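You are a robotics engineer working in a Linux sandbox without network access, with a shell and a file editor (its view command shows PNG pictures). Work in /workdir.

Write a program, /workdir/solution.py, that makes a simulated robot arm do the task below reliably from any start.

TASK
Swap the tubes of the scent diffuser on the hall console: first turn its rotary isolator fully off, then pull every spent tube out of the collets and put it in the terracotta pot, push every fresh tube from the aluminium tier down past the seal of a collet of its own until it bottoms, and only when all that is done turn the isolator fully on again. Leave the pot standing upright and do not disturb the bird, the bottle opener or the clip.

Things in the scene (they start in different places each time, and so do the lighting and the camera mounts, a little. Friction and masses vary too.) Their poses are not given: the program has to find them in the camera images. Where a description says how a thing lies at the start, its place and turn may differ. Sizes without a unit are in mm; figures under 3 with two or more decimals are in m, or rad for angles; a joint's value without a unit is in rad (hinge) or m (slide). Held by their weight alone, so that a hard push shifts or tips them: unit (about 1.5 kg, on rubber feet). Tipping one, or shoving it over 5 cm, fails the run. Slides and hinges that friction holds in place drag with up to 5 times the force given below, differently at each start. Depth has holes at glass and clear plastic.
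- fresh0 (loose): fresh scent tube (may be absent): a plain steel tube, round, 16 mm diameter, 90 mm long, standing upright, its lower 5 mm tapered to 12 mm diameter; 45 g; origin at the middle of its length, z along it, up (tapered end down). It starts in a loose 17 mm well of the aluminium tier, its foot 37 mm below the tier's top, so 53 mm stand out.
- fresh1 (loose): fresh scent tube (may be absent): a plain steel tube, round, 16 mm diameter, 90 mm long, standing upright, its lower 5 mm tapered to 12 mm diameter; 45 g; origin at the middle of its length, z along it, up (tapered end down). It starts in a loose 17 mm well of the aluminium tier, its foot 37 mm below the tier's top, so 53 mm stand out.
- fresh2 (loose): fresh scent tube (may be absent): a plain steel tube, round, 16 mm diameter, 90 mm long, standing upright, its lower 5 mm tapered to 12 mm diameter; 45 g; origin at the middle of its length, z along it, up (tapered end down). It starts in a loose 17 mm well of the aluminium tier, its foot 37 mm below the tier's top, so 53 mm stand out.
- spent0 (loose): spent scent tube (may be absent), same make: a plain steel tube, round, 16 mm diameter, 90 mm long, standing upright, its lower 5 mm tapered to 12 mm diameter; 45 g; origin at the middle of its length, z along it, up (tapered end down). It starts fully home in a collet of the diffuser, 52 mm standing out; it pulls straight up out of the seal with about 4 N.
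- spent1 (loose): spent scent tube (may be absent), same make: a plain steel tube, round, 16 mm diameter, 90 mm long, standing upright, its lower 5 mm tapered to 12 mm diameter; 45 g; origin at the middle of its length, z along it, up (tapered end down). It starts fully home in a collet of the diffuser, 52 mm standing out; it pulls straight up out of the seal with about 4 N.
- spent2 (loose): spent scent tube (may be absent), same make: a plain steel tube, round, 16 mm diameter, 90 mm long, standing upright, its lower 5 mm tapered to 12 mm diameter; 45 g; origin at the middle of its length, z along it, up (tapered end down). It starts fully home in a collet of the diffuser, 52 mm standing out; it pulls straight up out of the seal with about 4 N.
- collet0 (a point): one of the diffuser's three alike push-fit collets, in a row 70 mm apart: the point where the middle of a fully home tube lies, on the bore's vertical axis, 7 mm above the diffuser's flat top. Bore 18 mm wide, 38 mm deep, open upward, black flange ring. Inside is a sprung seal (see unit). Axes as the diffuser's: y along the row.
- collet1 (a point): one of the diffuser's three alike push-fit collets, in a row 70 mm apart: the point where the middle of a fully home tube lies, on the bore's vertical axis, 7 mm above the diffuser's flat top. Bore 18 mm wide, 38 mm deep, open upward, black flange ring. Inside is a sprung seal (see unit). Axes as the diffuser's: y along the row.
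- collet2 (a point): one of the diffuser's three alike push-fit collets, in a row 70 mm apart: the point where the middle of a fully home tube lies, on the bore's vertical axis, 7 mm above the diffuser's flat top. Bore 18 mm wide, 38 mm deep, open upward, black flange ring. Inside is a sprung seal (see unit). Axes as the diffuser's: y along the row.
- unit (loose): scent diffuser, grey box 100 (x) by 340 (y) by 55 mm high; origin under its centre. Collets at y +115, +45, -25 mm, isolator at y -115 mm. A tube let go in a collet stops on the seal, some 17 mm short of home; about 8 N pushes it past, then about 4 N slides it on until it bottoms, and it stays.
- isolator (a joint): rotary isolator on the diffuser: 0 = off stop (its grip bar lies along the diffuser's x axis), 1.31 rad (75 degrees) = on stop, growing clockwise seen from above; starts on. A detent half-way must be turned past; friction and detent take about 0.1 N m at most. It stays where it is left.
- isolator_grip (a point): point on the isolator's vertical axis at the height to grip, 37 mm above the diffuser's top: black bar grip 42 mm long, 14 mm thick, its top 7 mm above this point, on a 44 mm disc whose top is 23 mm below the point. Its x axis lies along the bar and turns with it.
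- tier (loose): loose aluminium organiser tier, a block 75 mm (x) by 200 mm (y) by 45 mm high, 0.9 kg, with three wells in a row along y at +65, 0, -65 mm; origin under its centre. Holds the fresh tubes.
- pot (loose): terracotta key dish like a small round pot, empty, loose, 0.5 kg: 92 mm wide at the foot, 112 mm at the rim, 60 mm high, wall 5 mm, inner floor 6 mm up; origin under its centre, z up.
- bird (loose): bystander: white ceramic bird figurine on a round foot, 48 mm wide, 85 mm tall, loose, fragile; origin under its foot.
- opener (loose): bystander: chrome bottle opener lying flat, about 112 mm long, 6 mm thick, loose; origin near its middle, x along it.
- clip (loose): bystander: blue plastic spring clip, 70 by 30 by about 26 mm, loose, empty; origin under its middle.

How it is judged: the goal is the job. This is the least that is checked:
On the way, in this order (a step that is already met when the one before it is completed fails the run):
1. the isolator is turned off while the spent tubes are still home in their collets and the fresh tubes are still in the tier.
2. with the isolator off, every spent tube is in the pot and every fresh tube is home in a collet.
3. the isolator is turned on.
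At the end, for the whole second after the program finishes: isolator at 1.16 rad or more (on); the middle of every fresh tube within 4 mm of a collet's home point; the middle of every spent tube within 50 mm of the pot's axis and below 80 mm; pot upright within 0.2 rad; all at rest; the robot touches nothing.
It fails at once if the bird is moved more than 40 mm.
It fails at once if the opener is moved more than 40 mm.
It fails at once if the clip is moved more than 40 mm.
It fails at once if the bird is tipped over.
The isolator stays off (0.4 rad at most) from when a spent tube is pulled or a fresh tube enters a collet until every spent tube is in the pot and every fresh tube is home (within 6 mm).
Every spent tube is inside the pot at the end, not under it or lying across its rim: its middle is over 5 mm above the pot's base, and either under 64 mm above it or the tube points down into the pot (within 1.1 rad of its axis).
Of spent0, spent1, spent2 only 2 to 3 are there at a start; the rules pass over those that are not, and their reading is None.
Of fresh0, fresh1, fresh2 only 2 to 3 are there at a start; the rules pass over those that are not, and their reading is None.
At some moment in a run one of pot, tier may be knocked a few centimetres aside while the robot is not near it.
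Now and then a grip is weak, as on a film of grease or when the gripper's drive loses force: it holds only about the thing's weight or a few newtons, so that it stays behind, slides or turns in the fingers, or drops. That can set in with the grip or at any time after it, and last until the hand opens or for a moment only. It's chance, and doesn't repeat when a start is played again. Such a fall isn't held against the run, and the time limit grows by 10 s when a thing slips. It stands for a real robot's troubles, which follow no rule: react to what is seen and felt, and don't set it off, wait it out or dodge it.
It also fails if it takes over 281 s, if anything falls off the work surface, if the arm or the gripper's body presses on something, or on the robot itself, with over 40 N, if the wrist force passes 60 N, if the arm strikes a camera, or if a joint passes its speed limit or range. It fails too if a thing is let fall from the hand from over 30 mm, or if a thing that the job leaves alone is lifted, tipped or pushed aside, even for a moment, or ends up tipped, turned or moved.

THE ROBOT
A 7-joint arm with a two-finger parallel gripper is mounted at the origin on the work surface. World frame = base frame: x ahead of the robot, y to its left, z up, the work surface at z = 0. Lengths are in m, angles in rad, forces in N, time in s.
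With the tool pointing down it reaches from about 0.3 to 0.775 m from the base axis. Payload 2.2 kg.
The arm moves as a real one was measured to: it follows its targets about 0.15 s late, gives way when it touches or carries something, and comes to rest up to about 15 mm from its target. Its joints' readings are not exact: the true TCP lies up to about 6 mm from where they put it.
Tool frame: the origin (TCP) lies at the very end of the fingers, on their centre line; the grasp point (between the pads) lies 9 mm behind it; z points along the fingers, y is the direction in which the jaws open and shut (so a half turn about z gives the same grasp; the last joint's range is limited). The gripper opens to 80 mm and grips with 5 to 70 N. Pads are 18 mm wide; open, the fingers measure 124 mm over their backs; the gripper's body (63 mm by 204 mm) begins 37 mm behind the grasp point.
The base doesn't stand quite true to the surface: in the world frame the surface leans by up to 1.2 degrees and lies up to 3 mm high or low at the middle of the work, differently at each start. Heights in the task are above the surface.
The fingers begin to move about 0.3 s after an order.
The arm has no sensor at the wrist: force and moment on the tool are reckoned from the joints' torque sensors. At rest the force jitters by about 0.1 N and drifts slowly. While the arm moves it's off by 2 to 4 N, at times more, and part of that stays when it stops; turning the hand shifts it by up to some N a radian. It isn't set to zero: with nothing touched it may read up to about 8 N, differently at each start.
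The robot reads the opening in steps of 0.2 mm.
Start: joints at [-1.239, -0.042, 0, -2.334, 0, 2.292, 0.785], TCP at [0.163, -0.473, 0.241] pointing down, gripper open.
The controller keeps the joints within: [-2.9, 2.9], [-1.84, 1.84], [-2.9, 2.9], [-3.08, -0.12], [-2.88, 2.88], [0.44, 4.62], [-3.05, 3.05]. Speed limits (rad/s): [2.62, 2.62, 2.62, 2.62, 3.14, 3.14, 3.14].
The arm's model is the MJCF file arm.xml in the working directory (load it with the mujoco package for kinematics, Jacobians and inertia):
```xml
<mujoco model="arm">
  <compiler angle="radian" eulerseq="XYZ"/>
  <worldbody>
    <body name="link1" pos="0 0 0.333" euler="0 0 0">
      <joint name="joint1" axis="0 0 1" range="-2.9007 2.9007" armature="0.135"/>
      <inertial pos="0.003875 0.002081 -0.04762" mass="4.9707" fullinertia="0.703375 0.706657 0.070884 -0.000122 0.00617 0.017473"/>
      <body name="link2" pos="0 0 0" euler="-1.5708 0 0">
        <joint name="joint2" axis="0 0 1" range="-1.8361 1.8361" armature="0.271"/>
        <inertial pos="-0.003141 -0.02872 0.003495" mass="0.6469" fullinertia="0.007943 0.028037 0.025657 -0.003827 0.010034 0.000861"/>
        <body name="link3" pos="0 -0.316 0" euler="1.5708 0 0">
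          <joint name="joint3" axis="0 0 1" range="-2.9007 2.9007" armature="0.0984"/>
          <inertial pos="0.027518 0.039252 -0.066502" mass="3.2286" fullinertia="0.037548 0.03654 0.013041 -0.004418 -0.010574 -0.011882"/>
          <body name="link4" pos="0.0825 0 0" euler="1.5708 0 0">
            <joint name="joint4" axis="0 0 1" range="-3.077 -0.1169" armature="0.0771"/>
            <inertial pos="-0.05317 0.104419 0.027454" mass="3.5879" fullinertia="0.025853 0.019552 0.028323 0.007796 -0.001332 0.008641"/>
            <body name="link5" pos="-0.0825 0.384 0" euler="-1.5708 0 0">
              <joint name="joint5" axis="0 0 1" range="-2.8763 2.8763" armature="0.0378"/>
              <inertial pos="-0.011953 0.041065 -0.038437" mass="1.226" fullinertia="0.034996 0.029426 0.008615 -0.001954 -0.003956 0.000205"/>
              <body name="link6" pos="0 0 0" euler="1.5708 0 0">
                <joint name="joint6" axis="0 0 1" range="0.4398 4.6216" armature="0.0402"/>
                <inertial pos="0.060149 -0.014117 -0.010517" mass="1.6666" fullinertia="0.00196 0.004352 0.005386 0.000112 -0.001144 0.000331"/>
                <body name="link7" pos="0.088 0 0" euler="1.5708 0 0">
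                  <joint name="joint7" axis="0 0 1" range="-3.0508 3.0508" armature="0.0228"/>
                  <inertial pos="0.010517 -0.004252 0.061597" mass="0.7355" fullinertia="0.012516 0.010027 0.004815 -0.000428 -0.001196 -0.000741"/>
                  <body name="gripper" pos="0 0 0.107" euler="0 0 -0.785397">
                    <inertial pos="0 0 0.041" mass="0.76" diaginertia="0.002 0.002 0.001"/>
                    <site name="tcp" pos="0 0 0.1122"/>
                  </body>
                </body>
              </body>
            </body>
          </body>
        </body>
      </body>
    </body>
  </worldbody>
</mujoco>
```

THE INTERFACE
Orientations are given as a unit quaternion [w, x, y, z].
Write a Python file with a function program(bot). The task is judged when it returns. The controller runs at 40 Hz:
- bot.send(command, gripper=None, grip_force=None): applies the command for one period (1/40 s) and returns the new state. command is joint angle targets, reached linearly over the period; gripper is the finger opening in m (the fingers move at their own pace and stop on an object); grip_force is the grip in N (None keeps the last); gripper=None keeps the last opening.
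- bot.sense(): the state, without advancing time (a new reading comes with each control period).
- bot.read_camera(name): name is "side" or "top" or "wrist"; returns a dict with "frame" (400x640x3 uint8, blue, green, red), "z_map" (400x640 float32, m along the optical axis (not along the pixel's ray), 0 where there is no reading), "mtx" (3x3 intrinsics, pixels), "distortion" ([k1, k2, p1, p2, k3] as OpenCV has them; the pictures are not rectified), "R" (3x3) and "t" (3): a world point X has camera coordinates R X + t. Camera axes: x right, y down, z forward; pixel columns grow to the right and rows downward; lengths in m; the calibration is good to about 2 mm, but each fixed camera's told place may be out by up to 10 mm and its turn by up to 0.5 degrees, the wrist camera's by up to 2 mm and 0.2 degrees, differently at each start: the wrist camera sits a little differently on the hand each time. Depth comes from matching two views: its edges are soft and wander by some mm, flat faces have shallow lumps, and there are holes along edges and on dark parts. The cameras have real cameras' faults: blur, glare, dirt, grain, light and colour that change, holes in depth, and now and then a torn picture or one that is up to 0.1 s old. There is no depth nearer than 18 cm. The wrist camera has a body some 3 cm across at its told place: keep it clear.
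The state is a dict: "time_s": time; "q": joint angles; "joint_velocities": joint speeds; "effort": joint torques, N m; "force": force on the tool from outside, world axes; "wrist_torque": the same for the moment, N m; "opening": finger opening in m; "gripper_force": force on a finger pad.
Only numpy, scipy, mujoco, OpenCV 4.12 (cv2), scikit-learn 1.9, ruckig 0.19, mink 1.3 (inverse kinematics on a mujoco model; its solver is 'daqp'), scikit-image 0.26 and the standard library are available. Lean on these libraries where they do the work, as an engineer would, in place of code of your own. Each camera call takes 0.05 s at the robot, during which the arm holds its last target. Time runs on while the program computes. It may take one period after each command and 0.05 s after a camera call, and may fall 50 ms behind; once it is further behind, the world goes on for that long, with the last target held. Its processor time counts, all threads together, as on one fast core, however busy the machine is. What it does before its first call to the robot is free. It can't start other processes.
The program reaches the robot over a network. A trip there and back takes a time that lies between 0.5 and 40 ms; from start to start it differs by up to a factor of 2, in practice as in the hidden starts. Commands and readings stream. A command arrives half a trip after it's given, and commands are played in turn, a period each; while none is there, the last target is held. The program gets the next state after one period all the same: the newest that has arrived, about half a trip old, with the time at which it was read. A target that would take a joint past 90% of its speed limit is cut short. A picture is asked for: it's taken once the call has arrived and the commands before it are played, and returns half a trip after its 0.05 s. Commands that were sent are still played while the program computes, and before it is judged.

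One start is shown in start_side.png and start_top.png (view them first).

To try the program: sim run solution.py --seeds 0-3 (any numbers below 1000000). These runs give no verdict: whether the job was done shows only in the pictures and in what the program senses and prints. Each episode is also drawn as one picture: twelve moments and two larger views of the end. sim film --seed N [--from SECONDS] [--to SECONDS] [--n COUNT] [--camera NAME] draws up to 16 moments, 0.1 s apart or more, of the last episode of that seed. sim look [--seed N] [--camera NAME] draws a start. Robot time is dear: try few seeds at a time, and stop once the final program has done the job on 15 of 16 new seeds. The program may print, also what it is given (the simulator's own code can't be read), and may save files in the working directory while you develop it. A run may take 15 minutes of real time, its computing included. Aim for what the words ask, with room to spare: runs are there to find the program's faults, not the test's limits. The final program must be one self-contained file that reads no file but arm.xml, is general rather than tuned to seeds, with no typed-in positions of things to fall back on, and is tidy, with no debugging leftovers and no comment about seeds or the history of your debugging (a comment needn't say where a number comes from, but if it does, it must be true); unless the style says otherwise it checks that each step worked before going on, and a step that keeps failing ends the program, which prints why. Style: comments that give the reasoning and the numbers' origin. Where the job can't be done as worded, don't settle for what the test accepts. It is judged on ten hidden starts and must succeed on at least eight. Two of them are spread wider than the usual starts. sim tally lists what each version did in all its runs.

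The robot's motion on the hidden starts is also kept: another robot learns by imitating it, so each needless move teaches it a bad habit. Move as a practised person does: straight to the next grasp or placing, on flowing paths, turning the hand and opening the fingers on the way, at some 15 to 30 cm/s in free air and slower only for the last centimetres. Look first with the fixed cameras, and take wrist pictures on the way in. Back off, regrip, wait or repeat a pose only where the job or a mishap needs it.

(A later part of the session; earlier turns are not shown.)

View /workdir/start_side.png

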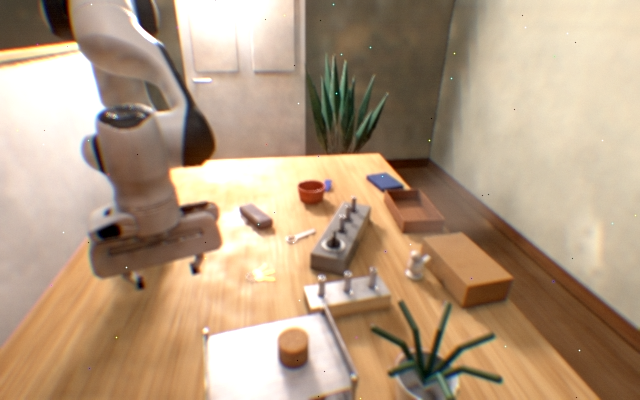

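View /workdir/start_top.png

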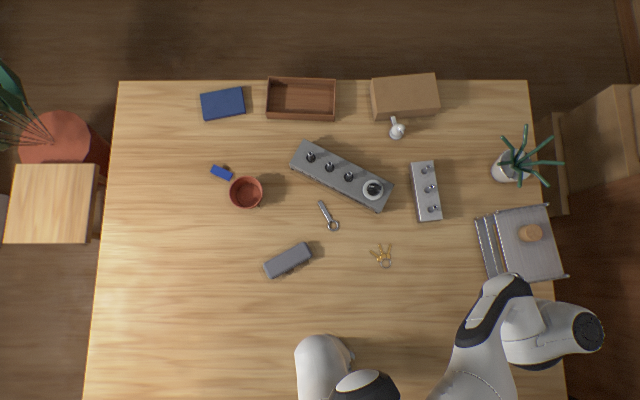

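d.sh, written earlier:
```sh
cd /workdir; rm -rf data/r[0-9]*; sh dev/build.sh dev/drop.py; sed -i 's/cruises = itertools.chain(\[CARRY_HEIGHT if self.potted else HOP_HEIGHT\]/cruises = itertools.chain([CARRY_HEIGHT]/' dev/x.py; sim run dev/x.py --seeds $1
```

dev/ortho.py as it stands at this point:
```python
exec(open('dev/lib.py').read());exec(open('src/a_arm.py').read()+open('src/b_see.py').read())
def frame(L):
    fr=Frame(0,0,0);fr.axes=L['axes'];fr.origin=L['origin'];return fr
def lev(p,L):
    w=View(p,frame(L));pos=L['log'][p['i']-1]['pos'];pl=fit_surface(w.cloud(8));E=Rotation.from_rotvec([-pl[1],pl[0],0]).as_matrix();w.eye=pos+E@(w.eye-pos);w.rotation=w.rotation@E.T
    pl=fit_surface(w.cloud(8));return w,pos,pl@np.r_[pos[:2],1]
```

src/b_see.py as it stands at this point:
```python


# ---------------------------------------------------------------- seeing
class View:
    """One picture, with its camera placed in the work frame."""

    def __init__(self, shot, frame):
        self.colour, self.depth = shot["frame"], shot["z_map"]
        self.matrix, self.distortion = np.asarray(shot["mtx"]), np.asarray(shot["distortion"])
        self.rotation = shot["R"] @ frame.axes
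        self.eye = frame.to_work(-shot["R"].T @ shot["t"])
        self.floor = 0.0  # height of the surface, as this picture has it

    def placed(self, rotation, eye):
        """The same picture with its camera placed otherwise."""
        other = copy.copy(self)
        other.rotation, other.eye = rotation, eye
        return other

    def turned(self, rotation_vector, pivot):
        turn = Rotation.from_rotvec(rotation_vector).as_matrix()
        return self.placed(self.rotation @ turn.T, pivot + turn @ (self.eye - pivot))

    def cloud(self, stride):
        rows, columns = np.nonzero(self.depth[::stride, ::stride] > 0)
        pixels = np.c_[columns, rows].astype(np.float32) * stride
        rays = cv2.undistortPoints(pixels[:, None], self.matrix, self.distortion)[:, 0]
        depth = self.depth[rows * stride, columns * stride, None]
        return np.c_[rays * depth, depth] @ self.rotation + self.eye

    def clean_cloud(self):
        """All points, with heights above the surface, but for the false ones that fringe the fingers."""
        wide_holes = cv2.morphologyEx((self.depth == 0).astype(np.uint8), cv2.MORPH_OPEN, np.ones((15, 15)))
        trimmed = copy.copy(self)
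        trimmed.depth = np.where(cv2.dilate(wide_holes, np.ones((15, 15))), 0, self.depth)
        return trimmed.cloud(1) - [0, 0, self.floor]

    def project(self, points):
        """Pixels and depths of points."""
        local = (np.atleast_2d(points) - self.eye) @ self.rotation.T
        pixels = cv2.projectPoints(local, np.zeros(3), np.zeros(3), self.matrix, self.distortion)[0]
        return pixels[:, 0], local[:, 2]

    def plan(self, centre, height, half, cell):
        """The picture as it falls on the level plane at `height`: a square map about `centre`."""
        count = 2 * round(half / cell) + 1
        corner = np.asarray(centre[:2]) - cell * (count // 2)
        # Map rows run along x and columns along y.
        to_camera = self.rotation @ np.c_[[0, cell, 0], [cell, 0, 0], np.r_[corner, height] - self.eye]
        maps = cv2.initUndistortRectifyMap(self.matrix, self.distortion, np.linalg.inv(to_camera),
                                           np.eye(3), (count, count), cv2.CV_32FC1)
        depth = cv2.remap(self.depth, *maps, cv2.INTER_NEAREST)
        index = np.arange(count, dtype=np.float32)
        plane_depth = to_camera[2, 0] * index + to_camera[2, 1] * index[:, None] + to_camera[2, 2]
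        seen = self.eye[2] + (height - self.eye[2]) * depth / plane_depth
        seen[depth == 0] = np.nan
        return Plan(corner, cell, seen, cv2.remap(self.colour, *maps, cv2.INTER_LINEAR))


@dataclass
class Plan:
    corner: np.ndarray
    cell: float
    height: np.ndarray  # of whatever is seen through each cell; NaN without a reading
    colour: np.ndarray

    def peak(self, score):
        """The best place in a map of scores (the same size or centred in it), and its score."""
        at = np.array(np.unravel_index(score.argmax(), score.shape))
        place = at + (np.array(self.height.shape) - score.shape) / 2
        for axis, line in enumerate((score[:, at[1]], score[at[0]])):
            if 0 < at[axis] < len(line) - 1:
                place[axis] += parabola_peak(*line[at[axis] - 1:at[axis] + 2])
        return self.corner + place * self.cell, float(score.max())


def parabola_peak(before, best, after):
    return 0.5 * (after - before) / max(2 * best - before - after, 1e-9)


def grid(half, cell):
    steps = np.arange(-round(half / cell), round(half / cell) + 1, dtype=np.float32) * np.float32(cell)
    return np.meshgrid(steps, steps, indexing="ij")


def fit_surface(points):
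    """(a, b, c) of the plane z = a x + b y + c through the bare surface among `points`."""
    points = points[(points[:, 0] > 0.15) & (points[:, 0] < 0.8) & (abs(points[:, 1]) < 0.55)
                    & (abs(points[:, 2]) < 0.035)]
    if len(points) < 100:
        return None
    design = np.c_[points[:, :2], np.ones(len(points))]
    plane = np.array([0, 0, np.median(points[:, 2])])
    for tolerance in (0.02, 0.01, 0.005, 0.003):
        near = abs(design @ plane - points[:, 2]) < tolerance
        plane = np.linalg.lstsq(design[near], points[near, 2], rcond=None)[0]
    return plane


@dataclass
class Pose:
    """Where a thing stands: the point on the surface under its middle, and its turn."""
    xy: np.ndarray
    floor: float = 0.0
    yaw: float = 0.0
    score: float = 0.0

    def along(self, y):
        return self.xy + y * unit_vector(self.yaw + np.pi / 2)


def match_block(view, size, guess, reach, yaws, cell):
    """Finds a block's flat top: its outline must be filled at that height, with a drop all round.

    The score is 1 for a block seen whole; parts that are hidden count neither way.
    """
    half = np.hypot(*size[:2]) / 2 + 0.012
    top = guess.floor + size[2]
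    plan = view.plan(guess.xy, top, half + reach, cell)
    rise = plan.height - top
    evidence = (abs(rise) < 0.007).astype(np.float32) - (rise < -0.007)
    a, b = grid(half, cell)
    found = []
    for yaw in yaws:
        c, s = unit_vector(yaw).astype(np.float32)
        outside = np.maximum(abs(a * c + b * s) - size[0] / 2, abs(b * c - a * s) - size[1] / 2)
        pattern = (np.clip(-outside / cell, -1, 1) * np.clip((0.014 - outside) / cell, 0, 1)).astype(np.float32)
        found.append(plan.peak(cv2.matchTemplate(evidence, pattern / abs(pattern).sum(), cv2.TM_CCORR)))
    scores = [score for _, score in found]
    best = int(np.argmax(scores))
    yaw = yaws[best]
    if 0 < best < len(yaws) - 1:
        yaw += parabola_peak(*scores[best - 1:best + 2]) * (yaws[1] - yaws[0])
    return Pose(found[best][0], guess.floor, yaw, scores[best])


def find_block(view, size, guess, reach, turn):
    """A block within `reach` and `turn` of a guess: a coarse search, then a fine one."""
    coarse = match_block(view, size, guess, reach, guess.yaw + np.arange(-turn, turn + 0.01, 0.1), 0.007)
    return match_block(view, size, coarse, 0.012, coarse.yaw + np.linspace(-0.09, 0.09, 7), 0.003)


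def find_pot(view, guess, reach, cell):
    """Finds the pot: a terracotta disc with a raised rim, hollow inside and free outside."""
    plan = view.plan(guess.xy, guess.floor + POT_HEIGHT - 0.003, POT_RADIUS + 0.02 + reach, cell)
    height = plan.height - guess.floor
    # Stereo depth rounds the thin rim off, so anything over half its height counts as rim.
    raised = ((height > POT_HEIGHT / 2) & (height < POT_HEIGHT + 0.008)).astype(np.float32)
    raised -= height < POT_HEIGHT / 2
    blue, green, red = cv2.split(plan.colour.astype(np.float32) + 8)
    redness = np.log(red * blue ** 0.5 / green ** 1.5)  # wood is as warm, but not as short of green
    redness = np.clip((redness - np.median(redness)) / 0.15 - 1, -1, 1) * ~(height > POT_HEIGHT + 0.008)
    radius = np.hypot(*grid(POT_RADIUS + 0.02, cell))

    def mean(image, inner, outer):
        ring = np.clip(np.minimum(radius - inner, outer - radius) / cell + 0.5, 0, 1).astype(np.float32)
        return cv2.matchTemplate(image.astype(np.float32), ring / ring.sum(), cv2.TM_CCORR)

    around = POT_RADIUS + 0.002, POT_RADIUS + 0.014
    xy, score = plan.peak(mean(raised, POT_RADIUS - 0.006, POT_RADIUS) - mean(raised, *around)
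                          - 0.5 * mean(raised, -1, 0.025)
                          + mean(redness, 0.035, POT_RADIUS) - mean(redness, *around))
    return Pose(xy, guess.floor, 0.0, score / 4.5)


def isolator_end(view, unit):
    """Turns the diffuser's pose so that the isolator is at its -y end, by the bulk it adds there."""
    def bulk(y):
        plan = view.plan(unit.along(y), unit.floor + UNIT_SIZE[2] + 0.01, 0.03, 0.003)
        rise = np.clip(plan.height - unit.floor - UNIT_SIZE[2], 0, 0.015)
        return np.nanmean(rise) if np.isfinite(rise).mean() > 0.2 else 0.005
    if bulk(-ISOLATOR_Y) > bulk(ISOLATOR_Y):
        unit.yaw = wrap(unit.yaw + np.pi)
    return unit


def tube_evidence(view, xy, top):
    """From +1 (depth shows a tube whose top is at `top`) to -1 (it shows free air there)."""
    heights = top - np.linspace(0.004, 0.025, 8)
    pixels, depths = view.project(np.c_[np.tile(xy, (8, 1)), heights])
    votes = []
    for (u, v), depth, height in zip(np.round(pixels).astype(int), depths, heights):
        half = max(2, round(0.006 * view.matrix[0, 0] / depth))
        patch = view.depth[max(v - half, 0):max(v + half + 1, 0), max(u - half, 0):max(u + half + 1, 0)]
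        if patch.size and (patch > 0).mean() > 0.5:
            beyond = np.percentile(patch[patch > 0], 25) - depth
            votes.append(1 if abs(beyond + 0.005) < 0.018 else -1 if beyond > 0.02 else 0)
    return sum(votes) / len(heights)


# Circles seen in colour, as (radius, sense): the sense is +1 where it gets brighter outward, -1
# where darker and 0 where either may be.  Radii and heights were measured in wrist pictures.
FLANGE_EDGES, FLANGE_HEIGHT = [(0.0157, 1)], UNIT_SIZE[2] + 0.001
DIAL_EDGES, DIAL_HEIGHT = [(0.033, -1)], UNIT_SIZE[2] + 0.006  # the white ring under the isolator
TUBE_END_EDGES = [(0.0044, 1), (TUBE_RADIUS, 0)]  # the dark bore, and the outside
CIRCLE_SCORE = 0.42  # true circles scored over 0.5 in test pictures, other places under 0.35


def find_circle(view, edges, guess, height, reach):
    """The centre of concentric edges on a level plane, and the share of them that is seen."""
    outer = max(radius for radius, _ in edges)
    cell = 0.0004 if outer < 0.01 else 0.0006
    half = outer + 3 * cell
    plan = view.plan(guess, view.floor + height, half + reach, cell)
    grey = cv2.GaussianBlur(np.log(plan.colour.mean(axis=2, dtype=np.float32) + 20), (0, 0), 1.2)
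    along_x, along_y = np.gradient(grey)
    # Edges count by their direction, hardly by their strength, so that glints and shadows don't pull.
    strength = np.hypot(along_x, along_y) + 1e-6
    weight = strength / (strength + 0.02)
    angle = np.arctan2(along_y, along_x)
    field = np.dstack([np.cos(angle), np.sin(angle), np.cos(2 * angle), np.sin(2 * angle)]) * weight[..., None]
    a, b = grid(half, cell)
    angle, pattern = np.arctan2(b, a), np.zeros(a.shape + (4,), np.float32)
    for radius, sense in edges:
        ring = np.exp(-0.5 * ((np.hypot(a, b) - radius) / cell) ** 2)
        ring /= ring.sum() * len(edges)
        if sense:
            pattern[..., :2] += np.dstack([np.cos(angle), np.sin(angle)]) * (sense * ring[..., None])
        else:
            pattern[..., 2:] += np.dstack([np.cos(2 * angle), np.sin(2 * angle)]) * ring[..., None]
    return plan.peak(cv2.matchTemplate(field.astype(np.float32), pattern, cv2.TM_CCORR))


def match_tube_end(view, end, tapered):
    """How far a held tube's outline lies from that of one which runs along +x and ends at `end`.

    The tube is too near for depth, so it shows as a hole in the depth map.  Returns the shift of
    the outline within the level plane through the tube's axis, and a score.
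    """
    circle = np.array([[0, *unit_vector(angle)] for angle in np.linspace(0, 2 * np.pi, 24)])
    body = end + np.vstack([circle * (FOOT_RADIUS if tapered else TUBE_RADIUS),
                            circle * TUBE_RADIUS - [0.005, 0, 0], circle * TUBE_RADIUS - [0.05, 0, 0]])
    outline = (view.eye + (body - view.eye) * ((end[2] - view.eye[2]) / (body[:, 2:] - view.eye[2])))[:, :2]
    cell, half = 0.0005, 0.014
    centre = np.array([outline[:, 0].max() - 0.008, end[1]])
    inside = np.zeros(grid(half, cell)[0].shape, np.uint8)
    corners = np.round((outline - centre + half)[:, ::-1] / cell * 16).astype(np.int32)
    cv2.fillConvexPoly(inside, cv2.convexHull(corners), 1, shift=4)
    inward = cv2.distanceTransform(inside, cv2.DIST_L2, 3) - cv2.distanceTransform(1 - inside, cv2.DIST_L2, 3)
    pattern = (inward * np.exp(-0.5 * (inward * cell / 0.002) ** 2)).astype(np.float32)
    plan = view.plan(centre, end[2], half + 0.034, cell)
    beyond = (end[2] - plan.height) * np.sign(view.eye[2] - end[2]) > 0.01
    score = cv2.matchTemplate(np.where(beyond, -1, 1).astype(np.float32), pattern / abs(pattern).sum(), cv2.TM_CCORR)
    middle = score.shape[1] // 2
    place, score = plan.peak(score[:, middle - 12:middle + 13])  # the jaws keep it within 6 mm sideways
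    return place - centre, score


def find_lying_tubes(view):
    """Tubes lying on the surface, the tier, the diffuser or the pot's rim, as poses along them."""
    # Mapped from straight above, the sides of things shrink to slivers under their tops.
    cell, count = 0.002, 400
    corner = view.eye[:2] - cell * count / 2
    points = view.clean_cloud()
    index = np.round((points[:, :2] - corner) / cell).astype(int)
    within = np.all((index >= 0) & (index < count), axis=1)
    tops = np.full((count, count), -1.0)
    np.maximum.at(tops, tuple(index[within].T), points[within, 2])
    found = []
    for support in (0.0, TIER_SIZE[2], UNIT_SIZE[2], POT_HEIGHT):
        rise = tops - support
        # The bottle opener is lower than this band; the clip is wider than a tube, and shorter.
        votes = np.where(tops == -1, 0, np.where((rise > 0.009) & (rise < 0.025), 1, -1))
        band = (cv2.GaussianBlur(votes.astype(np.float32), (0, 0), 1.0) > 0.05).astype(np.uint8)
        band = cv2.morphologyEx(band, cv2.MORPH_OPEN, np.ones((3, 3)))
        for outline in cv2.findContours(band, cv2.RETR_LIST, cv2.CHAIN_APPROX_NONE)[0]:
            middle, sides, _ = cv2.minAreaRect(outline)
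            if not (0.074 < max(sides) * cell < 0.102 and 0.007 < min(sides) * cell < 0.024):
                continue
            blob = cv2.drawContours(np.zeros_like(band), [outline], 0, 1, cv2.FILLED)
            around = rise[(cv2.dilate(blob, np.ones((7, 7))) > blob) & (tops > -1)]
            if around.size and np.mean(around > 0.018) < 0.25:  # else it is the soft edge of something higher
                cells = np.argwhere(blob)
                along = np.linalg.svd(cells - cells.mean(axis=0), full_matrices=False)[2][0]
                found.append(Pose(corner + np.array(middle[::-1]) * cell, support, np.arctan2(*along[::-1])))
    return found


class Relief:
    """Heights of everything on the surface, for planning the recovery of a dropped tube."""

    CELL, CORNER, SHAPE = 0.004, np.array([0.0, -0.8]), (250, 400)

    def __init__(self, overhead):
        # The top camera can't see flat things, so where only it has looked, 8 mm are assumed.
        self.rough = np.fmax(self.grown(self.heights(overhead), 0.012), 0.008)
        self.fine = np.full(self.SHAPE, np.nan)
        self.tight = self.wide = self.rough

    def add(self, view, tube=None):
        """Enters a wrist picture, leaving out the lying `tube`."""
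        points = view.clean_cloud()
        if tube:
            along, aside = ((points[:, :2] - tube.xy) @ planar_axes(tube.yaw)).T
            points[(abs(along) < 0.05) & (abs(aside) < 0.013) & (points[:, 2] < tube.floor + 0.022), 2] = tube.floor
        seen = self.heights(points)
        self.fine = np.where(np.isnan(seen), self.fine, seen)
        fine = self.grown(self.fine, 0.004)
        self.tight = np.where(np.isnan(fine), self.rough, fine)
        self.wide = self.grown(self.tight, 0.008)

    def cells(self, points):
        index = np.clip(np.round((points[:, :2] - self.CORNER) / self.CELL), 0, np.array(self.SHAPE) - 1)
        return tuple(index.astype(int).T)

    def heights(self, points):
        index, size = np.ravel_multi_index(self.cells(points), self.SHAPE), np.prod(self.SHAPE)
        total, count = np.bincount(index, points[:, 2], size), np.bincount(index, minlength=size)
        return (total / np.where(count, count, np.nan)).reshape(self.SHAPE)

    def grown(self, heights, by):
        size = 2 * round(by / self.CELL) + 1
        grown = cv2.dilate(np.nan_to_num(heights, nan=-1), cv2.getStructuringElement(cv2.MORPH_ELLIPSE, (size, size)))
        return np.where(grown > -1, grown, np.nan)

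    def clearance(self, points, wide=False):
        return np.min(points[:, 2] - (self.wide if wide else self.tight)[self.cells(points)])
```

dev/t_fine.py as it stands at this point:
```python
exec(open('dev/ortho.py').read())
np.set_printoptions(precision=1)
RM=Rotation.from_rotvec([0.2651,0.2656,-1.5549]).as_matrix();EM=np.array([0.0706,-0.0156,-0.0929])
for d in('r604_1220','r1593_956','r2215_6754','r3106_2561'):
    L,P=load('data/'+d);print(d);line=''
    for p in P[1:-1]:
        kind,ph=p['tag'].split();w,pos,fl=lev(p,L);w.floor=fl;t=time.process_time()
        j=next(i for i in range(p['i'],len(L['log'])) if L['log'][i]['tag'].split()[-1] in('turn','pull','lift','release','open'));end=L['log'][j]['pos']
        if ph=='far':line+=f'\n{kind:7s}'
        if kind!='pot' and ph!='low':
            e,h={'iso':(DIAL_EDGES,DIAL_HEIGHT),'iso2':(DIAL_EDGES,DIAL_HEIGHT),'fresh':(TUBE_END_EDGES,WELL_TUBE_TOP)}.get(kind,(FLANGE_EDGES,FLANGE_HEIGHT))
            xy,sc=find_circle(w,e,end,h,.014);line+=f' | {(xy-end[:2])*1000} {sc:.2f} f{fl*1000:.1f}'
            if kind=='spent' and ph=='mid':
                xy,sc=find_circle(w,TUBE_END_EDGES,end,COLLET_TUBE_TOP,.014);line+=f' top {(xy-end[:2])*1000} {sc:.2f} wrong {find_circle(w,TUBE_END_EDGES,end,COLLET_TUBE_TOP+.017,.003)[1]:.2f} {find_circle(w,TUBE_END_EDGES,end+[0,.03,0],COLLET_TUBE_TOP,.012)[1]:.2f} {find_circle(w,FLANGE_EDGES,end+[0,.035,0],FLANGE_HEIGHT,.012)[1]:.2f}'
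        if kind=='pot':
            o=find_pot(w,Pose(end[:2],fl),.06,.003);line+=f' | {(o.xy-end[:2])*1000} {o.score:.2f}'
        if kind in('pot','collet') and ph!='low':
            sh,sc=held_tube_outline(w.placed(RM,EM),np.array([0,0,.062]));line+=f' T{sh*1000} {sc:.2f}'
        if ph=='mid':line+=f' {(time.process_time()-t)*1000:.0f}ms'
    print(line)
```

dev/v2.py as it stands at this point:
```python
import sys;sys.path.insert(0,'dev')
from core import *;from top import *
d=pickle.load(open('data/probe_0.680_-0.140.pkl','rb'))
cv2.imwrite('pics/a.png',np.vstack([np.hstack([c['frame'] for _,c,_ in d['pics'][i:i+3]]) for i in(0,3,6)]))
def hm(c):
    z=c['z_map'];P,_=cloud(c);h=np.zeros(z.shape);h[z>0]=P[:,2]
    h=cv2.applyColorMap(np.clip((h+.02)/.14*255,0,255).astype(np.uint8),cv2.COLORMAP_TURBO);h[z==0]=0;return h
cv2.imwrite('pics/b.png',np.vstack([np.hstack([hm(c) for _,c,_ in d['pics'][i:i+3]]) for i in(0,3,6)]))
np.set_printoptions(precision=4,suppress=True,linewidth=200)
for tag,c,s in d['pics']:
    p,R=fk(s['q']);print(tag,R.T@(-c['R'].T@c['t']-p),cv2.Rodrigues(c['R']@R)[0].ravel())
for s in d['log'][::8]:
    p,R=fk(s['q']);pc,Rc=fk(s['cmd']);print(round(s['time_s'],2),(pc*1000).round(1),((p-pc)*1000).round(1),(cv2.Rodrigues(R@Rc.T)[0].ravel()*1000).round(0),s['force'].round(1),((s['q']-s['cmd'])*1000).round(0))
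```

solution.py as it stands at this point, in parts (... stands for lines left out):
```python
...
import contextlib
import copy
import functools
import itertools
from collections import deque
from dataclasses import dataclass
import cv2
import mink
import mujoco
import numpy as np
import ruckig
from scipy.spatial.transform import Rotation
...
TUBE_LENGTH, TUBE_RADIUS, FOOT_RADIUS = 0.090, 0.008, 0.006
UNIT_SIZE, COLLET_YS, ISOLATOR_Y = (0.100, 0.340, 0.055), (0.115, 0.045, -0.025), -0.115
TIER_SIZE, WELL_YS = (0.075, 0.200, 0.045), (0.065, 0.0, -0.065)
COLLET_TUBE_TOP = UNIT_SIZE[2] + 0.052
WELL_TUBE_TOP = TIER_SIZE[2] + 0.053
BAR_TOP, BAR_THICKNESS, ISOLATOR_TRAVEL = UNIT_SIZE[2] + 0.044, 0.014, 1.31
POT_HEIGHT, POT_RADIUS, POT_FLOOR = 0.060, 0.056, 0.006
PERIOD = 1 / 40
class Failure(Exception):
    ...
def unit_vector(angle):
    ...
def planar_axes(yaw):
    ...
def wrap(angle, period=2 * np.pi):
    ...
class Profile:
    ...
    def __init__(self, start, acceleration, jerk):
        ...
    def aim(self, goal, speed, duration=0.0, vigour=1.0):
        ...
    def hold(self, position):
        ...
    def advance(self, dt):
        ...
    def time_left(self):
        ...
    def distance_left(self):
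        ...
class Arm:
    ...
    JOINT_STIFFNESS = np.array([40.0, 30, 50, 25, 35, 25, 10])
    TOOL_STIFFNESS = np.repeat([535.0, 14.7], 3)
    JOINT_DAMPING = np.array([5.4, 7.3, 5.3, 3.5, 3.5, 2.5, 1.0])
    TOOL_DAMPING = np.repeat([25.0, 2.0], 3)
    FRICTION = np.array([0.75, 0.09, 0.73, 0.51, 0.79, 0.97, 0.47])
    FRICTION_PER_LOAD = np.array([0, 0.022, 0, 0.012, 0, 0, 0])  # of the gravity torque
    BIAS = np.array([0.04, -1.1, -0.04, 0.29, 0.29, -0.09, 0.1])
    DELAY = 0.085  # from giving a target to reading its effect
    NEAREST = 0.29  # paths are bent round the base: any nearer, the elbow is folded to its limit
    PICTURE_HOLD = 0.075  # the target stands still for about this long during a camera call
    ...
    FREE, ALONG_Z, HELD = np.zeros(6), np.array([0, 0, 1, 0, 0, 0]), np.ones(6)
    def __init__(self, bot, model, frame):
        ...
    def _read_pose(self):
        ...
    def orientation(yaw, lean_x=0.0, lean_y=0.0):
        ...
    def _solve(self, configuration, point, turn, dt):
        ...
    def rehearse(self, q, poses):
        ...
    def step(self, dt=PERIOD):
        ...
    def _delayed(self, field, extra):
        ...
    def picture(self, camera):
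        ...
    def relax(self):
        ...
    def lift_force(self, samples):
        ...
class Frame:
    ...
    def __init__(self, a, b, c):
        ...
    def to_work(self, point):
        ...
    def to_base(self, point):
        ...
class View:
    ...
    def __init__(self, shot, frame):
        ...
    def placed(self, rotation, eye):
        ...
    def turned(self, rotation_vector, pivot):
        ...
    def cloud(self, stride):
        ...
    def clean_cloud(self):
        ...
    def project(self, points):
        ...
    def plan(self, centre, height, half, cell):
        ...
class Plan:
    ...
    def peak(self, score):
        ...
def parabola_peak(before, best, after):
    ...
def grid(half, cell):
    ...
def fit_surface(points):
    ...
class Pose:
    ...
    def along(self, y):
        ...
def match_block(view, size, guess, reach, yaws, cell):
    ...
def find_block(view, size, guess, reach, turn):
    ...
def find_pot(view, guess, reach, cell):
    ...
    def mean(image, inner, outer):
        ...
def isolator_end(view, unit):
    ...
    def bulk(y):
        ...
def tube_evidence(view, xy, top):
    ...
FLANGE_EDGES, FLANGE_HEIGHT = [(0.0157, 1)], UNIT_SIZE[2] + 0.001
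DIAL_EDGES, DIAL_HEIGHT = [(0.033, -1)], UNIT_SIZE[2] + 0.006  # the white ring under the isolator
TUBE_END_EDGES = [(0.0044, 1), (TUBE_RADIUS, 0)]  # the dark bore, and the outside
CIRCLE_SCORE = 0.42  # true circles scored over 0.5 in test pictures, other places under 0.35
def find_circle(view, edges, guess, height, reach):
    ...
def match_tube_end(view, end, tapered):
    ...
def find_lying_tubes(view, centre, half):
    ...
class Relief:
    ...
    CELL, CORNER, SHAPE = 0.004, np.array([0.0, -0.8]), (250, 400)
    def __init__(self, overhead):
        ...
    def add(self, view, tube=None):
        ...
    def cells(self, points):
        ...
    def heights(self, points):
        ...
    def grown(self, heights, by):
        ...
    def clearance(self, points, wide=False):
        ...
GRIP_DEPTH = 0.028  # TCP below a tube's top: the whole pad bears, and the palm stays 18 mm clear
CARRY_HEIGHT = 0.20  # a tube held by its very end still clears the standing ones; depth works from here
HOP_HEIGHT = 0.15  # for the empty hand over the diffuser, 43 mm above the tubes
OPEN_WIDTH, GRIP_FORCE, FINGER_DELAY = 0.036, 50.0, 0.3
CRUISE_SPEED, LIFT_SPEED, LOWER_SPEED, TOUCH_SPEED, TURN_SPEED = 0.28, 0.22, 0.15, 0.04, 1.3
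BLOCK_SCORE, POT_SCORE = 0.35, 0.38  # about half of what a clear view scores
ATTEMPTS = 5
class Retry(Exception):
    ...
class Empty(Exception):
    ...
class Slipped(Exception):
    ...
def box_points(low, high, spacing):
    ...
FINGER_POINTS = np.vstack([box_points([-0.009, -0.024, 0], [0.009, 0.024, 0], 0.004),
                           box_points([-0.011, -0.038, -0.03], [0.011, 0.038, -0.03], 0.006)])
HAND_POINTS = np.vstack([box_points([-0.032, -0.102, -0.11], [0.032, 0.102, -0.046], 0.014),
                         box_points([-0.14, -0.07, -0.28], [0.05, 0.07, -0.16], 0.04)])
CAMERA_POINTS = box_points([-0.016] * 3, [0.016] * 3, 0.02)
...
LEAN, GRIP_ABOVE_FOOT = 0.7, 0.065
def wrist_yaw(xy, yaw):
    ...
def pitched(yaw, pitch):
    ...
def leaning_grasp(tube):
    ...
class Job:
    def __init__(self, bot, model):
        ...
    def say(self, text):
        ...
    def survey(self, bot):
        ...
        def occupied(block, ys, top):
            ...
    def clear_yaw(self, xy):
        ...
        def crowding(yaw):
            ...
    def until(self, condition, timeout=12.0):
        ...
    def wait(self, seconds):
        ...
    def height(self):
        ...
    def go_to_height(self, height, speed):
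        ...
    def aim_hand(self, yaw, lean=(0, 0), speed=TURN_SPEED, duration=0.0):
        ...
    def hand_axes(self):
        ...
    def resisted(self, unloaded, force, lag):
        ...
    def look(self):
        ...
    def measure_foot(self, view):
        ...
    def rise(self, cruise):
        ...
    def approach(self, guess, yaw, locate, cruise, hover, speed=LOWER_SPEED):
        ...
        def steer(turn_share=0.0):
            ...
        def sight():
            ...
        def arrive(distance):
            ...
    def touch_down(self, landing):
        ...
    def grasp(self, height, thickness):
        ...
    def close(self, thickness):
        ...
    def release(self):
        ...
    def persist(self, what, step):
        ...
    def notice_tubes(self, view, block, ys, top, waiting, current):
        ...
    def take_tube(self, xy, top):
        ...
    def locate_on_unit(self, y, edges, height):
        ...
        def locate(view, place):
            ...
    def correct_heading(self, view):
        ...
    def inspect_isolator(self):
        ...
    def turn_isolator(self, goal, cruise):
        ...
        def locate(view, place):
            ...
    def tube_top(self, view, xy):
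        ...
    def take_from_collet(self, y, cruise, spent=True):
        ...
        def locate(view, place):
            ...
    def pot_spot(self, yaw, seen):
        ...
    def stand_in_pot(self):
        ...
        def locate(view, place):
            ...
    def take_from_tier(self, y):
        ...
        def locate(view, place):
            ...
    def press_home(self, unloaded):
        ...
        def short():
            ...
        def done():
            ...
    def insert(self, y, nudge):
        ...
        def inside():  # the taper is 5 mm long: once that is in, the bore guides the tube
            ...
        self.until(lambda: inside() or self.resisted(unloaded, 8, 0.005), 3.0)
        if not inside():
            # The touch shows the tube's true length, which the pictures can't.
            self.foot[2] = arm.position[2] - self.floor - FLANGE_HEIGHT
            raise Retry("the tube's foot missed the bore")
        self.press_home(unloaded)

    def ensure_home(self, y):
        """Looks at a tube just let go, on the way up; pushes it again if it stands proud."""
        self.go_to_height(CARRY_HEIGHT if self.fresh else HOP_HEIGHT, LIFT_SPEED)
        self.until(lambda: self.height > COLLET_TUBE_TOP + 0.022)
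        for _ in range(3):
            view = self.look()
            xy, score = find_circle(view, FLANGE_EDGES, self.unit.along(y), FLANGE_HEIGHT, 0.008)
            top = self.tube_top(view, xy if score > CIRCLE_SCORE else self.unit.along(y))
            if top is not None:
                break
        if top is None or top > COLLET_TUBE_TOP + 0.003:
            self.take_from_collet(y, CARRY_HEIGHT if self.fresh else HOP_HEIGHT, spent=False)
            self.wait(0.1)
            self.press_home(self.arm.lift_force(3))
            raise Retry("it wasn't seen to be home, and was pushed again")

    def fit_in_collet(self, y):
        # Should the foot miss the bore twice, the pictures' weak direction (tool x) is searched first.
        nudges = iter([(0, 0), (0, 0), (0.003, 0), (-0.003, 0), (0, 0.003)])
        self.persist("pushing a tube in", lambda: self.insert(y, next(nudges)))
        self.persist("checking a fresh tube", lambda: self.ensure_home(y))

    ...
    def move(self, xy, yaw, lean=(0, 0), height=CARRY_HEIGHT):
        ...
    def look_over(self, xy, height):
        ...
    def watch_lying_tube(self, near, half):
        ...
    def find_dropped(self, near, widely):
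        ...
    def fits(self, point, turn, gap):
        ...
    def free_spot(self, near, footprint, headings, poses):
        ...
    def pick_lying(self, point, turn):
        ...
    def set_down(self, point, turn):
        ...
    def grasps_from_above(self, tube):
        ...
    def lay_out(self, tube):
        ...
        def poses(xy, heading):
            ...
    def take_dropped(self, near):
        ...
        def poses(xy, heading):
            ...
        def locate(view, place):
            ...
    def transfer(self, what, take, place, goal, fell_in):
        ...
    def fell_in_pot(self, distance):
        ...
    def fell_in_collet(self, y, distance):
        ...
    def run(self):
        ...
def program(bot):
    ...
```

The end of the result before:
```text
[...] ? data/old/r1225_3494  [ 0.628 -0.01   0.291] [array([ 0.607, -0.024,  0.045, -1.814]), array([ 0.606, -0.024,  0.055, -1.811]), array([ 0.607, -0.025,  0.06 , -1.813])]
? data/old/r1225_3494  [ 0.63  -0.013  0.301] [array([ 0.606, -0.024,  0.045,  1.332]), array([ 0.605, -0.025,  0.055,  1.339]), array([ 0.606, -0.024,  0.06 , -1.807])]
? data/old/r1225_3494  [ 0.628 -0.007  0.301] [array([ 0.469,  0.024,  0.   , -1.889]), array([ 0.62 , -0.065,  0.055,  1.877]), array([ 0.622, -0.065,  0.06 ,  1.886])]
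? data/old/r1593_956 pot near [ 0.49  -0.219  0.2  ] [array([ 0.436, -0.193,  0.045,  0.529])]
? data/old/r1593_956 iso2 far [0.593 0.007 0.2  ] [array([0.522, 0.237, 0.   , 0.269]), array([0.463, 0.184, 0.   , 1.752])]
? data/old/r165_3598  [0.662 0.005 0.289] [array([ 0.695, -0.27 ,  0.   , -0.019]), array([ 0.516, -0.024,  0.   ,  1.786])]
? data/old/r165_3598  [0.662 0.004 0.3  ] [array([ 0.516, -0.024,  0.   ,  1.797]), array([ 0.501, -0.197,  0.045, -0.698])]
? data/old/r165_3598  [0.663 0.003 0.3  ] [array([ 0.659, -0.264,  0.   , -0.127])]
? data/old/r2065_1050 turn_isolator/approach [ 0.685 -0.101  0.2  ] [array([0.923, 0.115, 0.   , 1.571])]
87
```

```bash
cd /workdir; export OMP_NUM_THREADS=1 OPENBLAS_NUM_THREADS=1; python - <<'E'
s=open('src/b_see.py').read()
a=s.index("            blob = cv2.drawContours");b=s.index("    return found\n\n\nclass Relief")
s=s[:a]+'''            cells = outline[:, 0, ::-1].astype(float)
            along = np.linalg.svd(cells - cells.mean(axis=0), full_matrices=False)[2][0]
            tube = Pose(corner + np.array(middle[::-1]) * cell, support, np.arctan2(*along[::-1]))
            # A tube has an even crest 16 mm up all along its middle, and falls away on both sides.
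            along, aside = ((points[:, :2] - tube.xy) @ planar_axes(tube.yaw)).T
            crest, *flanks = (points[(abs(along) < 0.035) & (abs(aside - middle) < half), 2] - support
                              for middle, half in ((0, 0.004), (0.015, 0.005), (-0.015, 0.005)))
            if (len(crest) > 100 and np.mean(abs(crest - 0.015) < 0.004) > 0.85
                    and all(flank.size == 0 or np.median(flank) < 0.009 for flank in flanks)):
                found.append(tube)
'''+s[b:]
s=s.replace("(abs(aside - middle) < half), 2] - support\n                              for middle, half in","(abs(aside - offset) < half), 2] - support\n                              for offset, half in")
open('src/b_see.py','w').write(s)
E
cat > dev/t_ly.py <<'E'
exec(open('dev/ortho.py').read())
np.set_printoptions(precision=3)
for d in ('data/r6339_1493','data/r165_3598','data/r824_5164'):
    L,P=load(d);print(d)
    for p in [p for p in P if 'watch' in p['tag']][:21:3]:
        w,pos,fl=lev(p,L);w.floor=fl;t=time.time();T=find_lying_tubes(w);print([np.r_[o.xy,o.floor,o.yaw] for o in T],end='; ')
n=0
for d in glob.glob('data/old/r[0-9]*'):
    L,P=load(d)
    for p in P[2::2]:
        if p['name']=='wrist' and L['log'][p['i']-1]['pos'][2]>.19:
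            w,pos,fl=lev(p,L);w.floor=fl;T=find_lying_tubes(w);n+=1
            if T:print('?',d,p['tag'],pos,[np.r_[o.xy,o.floor,o.yaw] for o in T])
print(n)
E
python dev/t_ly.py
```

```text
data/r6339_1493
[]; []; []; []; []; []; []; data/r165_3598
[array([ 0.54 , -0.161,  0.   ,  0.96 ])]; []; [array([ 0.539, -0.152,  0.   ,  0.97 ])]; [array([ 0.537, -0.156,  0.   ,  0.968])]; []; [array([ 0.524, -0.16 ,  0.   ,  0.945])]; [array([0.569, 0.225, 0.   , 0.382])]; data/r824_5164
[]; [array([0.513, 0.007, 0.   , 1.255])]; [array([0.25 , 0.331, 0.   , 0.484])]; []; []; [array([0.256, 0.327, 0.   , 0.477])]; [array([0.254, 0.329, 0.   , 0.472])]; ? data/old/r1225_3494  [ 0.628 -0.01   0.291] [array([ 0.606, -0.024,  0.055,  1.33 ])]
? data/old/r1225_3494  [ 0.63  -0.013  0.301] [array([ 0.605, -0.025,  0.055,  1.336])]
? data/old/r1225_3494  [ 0.628 -0.007  0.301] [array([0.469, 0.024, 0.   , 1.258]), array([ 0.62 , -0.065,  0.055,  1.873])]
? data/old/r165_3598  [0.662 0.005 0.289] [array([ 0.516, -0.024,  0.   , -1.356])]
? data/old/r165_3598  [0.662 0.004 0.3  ] [array([ 0.516, -0.024,  0.   , -1.349])]
? data/old/r824_5164  [0.582 0.037 0.297] [array([0.569, 0.053, 0.055, 2.013])]
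? data/old/r824_5164  [0.583 0.039 0.307] [array([0.569, 0.052, 0.055, 1.991])]
? data/old/r824_5164 take_from_tier/approach [0.555 0.168 0.211] [array([0.576, 0.057, 0.055, 1.991])]
? data/old/r824_5164  [0.585 0.044 0.307] [array([ 0.727,  0.128,  0.   , -1.411]), array([ 0.449,  0.028,  0.   , -1.332])]
? data/old/r6339_1493  [0.603 0.085 0.3  ] [array([0.524, 0.102, 0.   , 1.323])]
? data/old/r6339_1493  [0.604 0.084 0.31 ] [array([0.463, 0.116, 0.   , 1.309])]
112
```

```bash
cd /workdir; sed -i 's/np.median(flank) < 0.009/np.percentile(flank, 20) < 0.009/' src/b_see.py; python dev/t_ly.py | cut -c1-400 | awk 'NR<=4{print} END{print NR}'; sh dev/d.sh 4-7
```

```text
data/r6339_1493
[array([ 0.397, -0.271,  0.   , -0.608])]; []; [array([ 0.386, -0.263,  0.   , -0.428])]; []; []; []; []; data/r165_3598
[array([ 0.54 , -0.161,  0.   ,  0.96 ])]; []; [array([ 0.539, -0.152,  0.   ,  0.97 ])]; [array([ 0.537, -0.156,  0.   ,  0.968])]; []; [array([ 0.524, -0.16 ,  0.   ,  0.945])]; [array([0.569, 0.225, 0.   , 0.382])]; data/r824_5164
[]; [array([0.513, 0.007, 0.   , 1.255])]; [array([0.25 , 0.331, 0.   , 0.484])]; []; []; [array([0.256, 0.327, 0.   , 0.477])]; [array([0.254, 0.329, 0.   , 0.472])]; ? data/old/r1225_3494  [ 0.628 -0.01   0.291] [array([ 0.606, -0.024,  0.055,  1.33 ])]
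15
seed 4: ran (62.79 s, 1.07 s of it while the program computed)
  peaks (forces smoothed over 0.04 s; joint_speed as a share of its limit): {'wrist_N': 28.67, 'joint_speed': 0.5}
  printed:
      0.4 s: isolator off
      8.3 s: spent tube in the pot
     15.0 s: a fresh tube slipped from the fingers
     25.5 s: DBG grasp [ 0.35919171 -0.164041    0.002     ] [-0.59257585  0.         -0.        ] 0
     29.8 s: DBG taper 0.08052974939346313
     29.8 s: DBG lay [ 0.34410545 -0.12172279] 2.8015926535897937
     42.3 s: DBG stand [ 0.34410545 -0.12172279] -0.3399999999999994
     60.6 s: checking a fresh tube: it wasn't seen to be home, and was pushed again
     61.1 s: fresh tube home
     61.4 s: isolator on, at 1.31 rad; done
    saved data/r6339_1493
seed 5: ran (50.7 s, 1.38 s of it while the program computed)
  peaks (forces smoothed over 0.04 s; joint_speed as a share of its limit): {'wrist_N': 14.88, 'joint_speed': 0.59}
  printed:
      0.4 s: isolator off
      5.3 s: a spent tube slipped from the fingers
      8.8 s: a spent tube slipped from the fingers
     13.3 s: DBG grasp [ 0.53647831 -0.15372089  0.0062    ] [-2.20335245 -0.11824165 -0.16130379] 0
     19.6 s: DBG taper -0.05587583780288696
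     19.6 s: DBG lay [0.54791213 0.21884308] 3.5215926535897943
     34.2 s: DBG stand [0.54791213 0.21884308] 0.3800000000000012
     49.3 s: spent tube in the pot
     49.3 s: isolator on, at 1.31 rad; done
    saved data/r165_3598
seed 6: ran (82.4 s, 1.51 s of it while the program computed)
  peaks (forces smoothed over 0.04 s; joint_speed as a share of its limit): {'wrist_N': 21.01, 'joint_speed': 0.66}
  printed:
      0.4 s: isolator off
      7.8 s: spent tube in the pot
     14.2 s: a fresh tube slipped from the fingers
     18.7 s: DBG grasp [ 0.50345004 -0.02322391  0.00788   ] [ 0.91382138 -0.1710028  -0.22171613] -0.032
     24.9 s: DBG taper -0.01577228307723999
     24.9 s: DBG lay [0.25141537 0.33017467] 3.6115926535897946
     39.2 s: a fresh tube slipped from the fingers
     46.2 s: DBG grasp [0.26266452 0.33382005 0.002     ] [0.51045936 0.         0.        ] 0
     51.2 s: DBG taper 0.03600180149078369
     51.2 s: DBG lay [0.26656087 0.35006471] 3.6115926535897946
     64.1 s: DBG stand [0.26656087 0.35006471] 0.9200000000000018
     80.7 s: fresh tube home
     81.0 s: isolator on, at 1.31 rad; done
    saved data/r824_5164
seed 7: ran (20.27 s, 0.68 s of it while the program computed)
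  peaks (forces smoothed over 0.04 s; joint_speed as a share of its limit): {'wrist_N': 9.42, 'joint_speed': 0.27}
  printed:
      0.4 s: isolator off
      8.3 s: spent tube in the pot
     14.2 s: a fresh tube slipped from the fingers
    Stopped: the dropped tube lies where the hand can't grip it.
    saved data/r1225_3494
seed 4 drawn, picture: /workdir/pics/film_47_4.png
seed 5 drawn, picture: /workdir/pics/film_47_5.png
seed 6 drawn, picture: /workdir/pics/film_47_6.png
seed 7 drawn, picture: /workdir/pics/film_47_7.png
4 run
```

```bash
cd /workdir; python - <<'E'
exec(open('dev/lib.py').read())
L,P=load('data/r824_5164');show(L,38.4,39.3,4);ims=[[p for p in P if 'take_dropped/approach' in p['tag']][-1]['frame']]
L,P=load('data/r6339_1493');show(L,55.2,58,5);ims+=[p['frame'] for p in P if p['tag'].endswith('ensure_home')]
L,P=load('data/r1225_3494');ims+=[P[-1]['frame']]
sheet(ims,3,'pics/a.png',.9)
E
```

View /workdir/pics/a.png

```text
38.42 pick_lying/close [280.2 335.5   8.5] [-0.1 -0.  -5.4] [-2.6 -3.2  3.1] Mz 0.53 yaw -2.655 3.627 op 30.0 2
38.52 pick_lying/close [280.5 335.9   9.6] [-0.4 -0.5 -4. ] [-2.5  1.6 -1. ] Mz 0.17 yaw -2.655 3.627 op 30.0 0
38.62 pick_lying/close [280.5 336.5  10.2] [-0.4 -1.1 -1.5] [-1.8 -0.6 -0.6] Mz 0.27 yaw -2.653 3.627 op 24.6 0
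38.72 pick_lying/close [280.2 336.4  10.1] [-0.1 -1.  -0.6] [-0.7 -1.  -0.5] Mz 0.10 yaw -2.653 3.627 op 15.2 33
38.82 take_dropped/rise [280.2 336.4  10.1] [-0.1 -1.  -0.6] [-1.5 -1.2 -1.2] Mz 0.26 yaw -2.653 3.627 op 15.0 50
38.92 take_dropped/rise [280.2 336.4  10.1] [-0.1 -1.  -0.6] [-1.8 -1.4  0.9] Mz 0.34 yaw -2.653 3.627 op 15.0 34
39.02 take_dropped/rise [280.6 337.   10.3] [-0.4 -1.   0.2] [-2.5  0.5 -2.5] Mz 0.25 yaw -2.652 3.627 op 15.2 30
39.12 take_dropped/rise [282.  339.1  14. ] [-1.8 -2.7  2.1] [-1.9  0.4 -3.1] Mz 0.20 yaw -2.650 3.627 op 15.0 30
39.22 take_dropped/rise [283.2 341.1  25.7] [-2.9 -4.7  2.8] [-2.4 -0.2 -2. ] Mz 0.33 yaw -2.648 3.627 op 7.8 0
55.20 insert/approach [557.2  18.4 208.6] [8.8 4.3 1.2] [-2.8 -2.4 -1.2] Mz 0.06 yaw -0.345 -0.345 op 15.0 50
55.33 insert/approach [595.1  39.7 208.7] [-0.9 -1.5  0.8] [-2.9 -2.5 -2.6] Mz 0.15 yaw -0.347 -0.345 op 15.0 50
55.45 insert/approach [605.6  43.6 205.8] [-1.8  0.5 -1.5] [-1.7 -2.1  0. ] Mz 0.09 yaw -0.346 -0.345 op 15.0 50
55.58 insert/approach [605.9  47.3 193. ] [-1.1  2.  -1.7] [-2.7 -1.1 -1.1] Mz 0.07 yaw -0.345 -0.345 op 15.0 50
55.77 fit_in_collet/insert [604.3  50.  166.5] [-0.2  0.4  0.9] [-3.3 -2.4 -1.5] Mz 0.11 yaw -0.345 -0.345 op 15.0 50
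55.90 fit_in_collet/insert [605.2  49.2 153. ] [-0.1 -0.1  0.3] [-2.  -3.4 -1.8] Mz 0.17 yaw -0.346 -0.345 op 15.0 50
56.02 fit_in_collet/insert [606.3  47.3 144.4] [-0.7  1.2 -1. ] [-1.  -2.1 -1.9] Mz 0.10 yaw -0.349 -0.345 op 15.0 50
56.15 fit_in_collet/insert [606.3  47.4 139.5] [-0.7  1.1 -1.2] [-0.7 -1.4 -0. ] Mz 0.07 yaw -0.348 -0.345 op 15.0 50
56.27 fit_in_collet/insert [605.7  48.  136.4] [-0.2  0.4 -0.2] [-2.4 -2.1  0.3] Mz 0.09 yaw -0.347 -0.345 op 15.0 50
56.40 fit_in_collet/insert [605.6  48.2 133.3] [-0.   0.2  0.7] [-1.8 -2.2 -1.4] Mz 0.10 yaw -0.348 -0.345 op 15.0 50
56.52 fit_in_collet/insert [605.9  48.1 128.5] [-0.3  0.4  0.8] [-2.4 -1.4 -1.2] Mz 0.04 yaw -0.348 -0.345 op 15.0 50
56.65 fit_in_collet/insert [606.1  48.1 123.8] [-0.5  0.3  0.5] [-2.1 -2.2 -1.1] Mz 0.11 yaw -0.348 -0.345 op 15.0 50
56.77 insert/press_home [605.9  48.2 119. ] [-0.3  0.2  0.4] [-2.2 -2.7  0.3] Mz 0.13 yaw -0.347 -0.345 op 15.0 50
56.90 insert/press_home [605.6  48.4 113.1] [-0.1  0.1  0.4] [-1.1 -2.  -0.2] Mz 0.09 yaw -0.347 -0.345 op 15.0 50
57.02 insert/press_home [606.4  48.5 106.8] [-0.9 -0.  -0.8] [-2.2 -1.5  7.1] Mz 0.04 yaw -0.346 -0.345 op 15.0 50
57.15 insert/press_home [606.7  48.6 105.8] [-1.2 -0.2 -7.4] [-3.6 -0.9  7.7] Mz 0.03 yaw -0.346 -0.345 op 15.0 50
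57.27 insert/press_home [606.6  49.3 100.7] [-1.  -0.8 -9.7] [-3.6 -3.2  6.1] Mz 0.13 yaw -0.345 -0.345 op 15.0 50
57.40 insert/press_home [606.3  49.5  91.2] [-0.8 -1.1 -7.7] [-9.3 -4.8 25.4] Mz 0.14 yaw -0.345 -0.345 op 15.0 50
57.52 press_home/release [607.4  49.   90.2] [ -1.8  -0.5 -14.3] [-7.9 -1.1 17.6] Mz -0.04 yaw -0.345 -0.345 op 15.0 50
57.65 press_home/release [607.4  49.1  90.2] [ -0.8   0.1 -19.9] [-7.5 -2.2 17.9] Mz -0.03 yaw -0.345 -0.345 op 15.0 50
57.77 press_home/release [607.3  49.1  90.6] [ -0.4   0.4 -17.9] [-1.  -1.7  0.2] Mz 0.08 yaw -0.345 -0.345 op 17.2 0
57.90 fit_in_collet/ensure_home [605.5  49.   88.9] [ 1.4  0.5 -7.6] [-2.  -1.4 -1.1] Mz 0.05 yaw -0.345 -0.345 op 28.3 0
```

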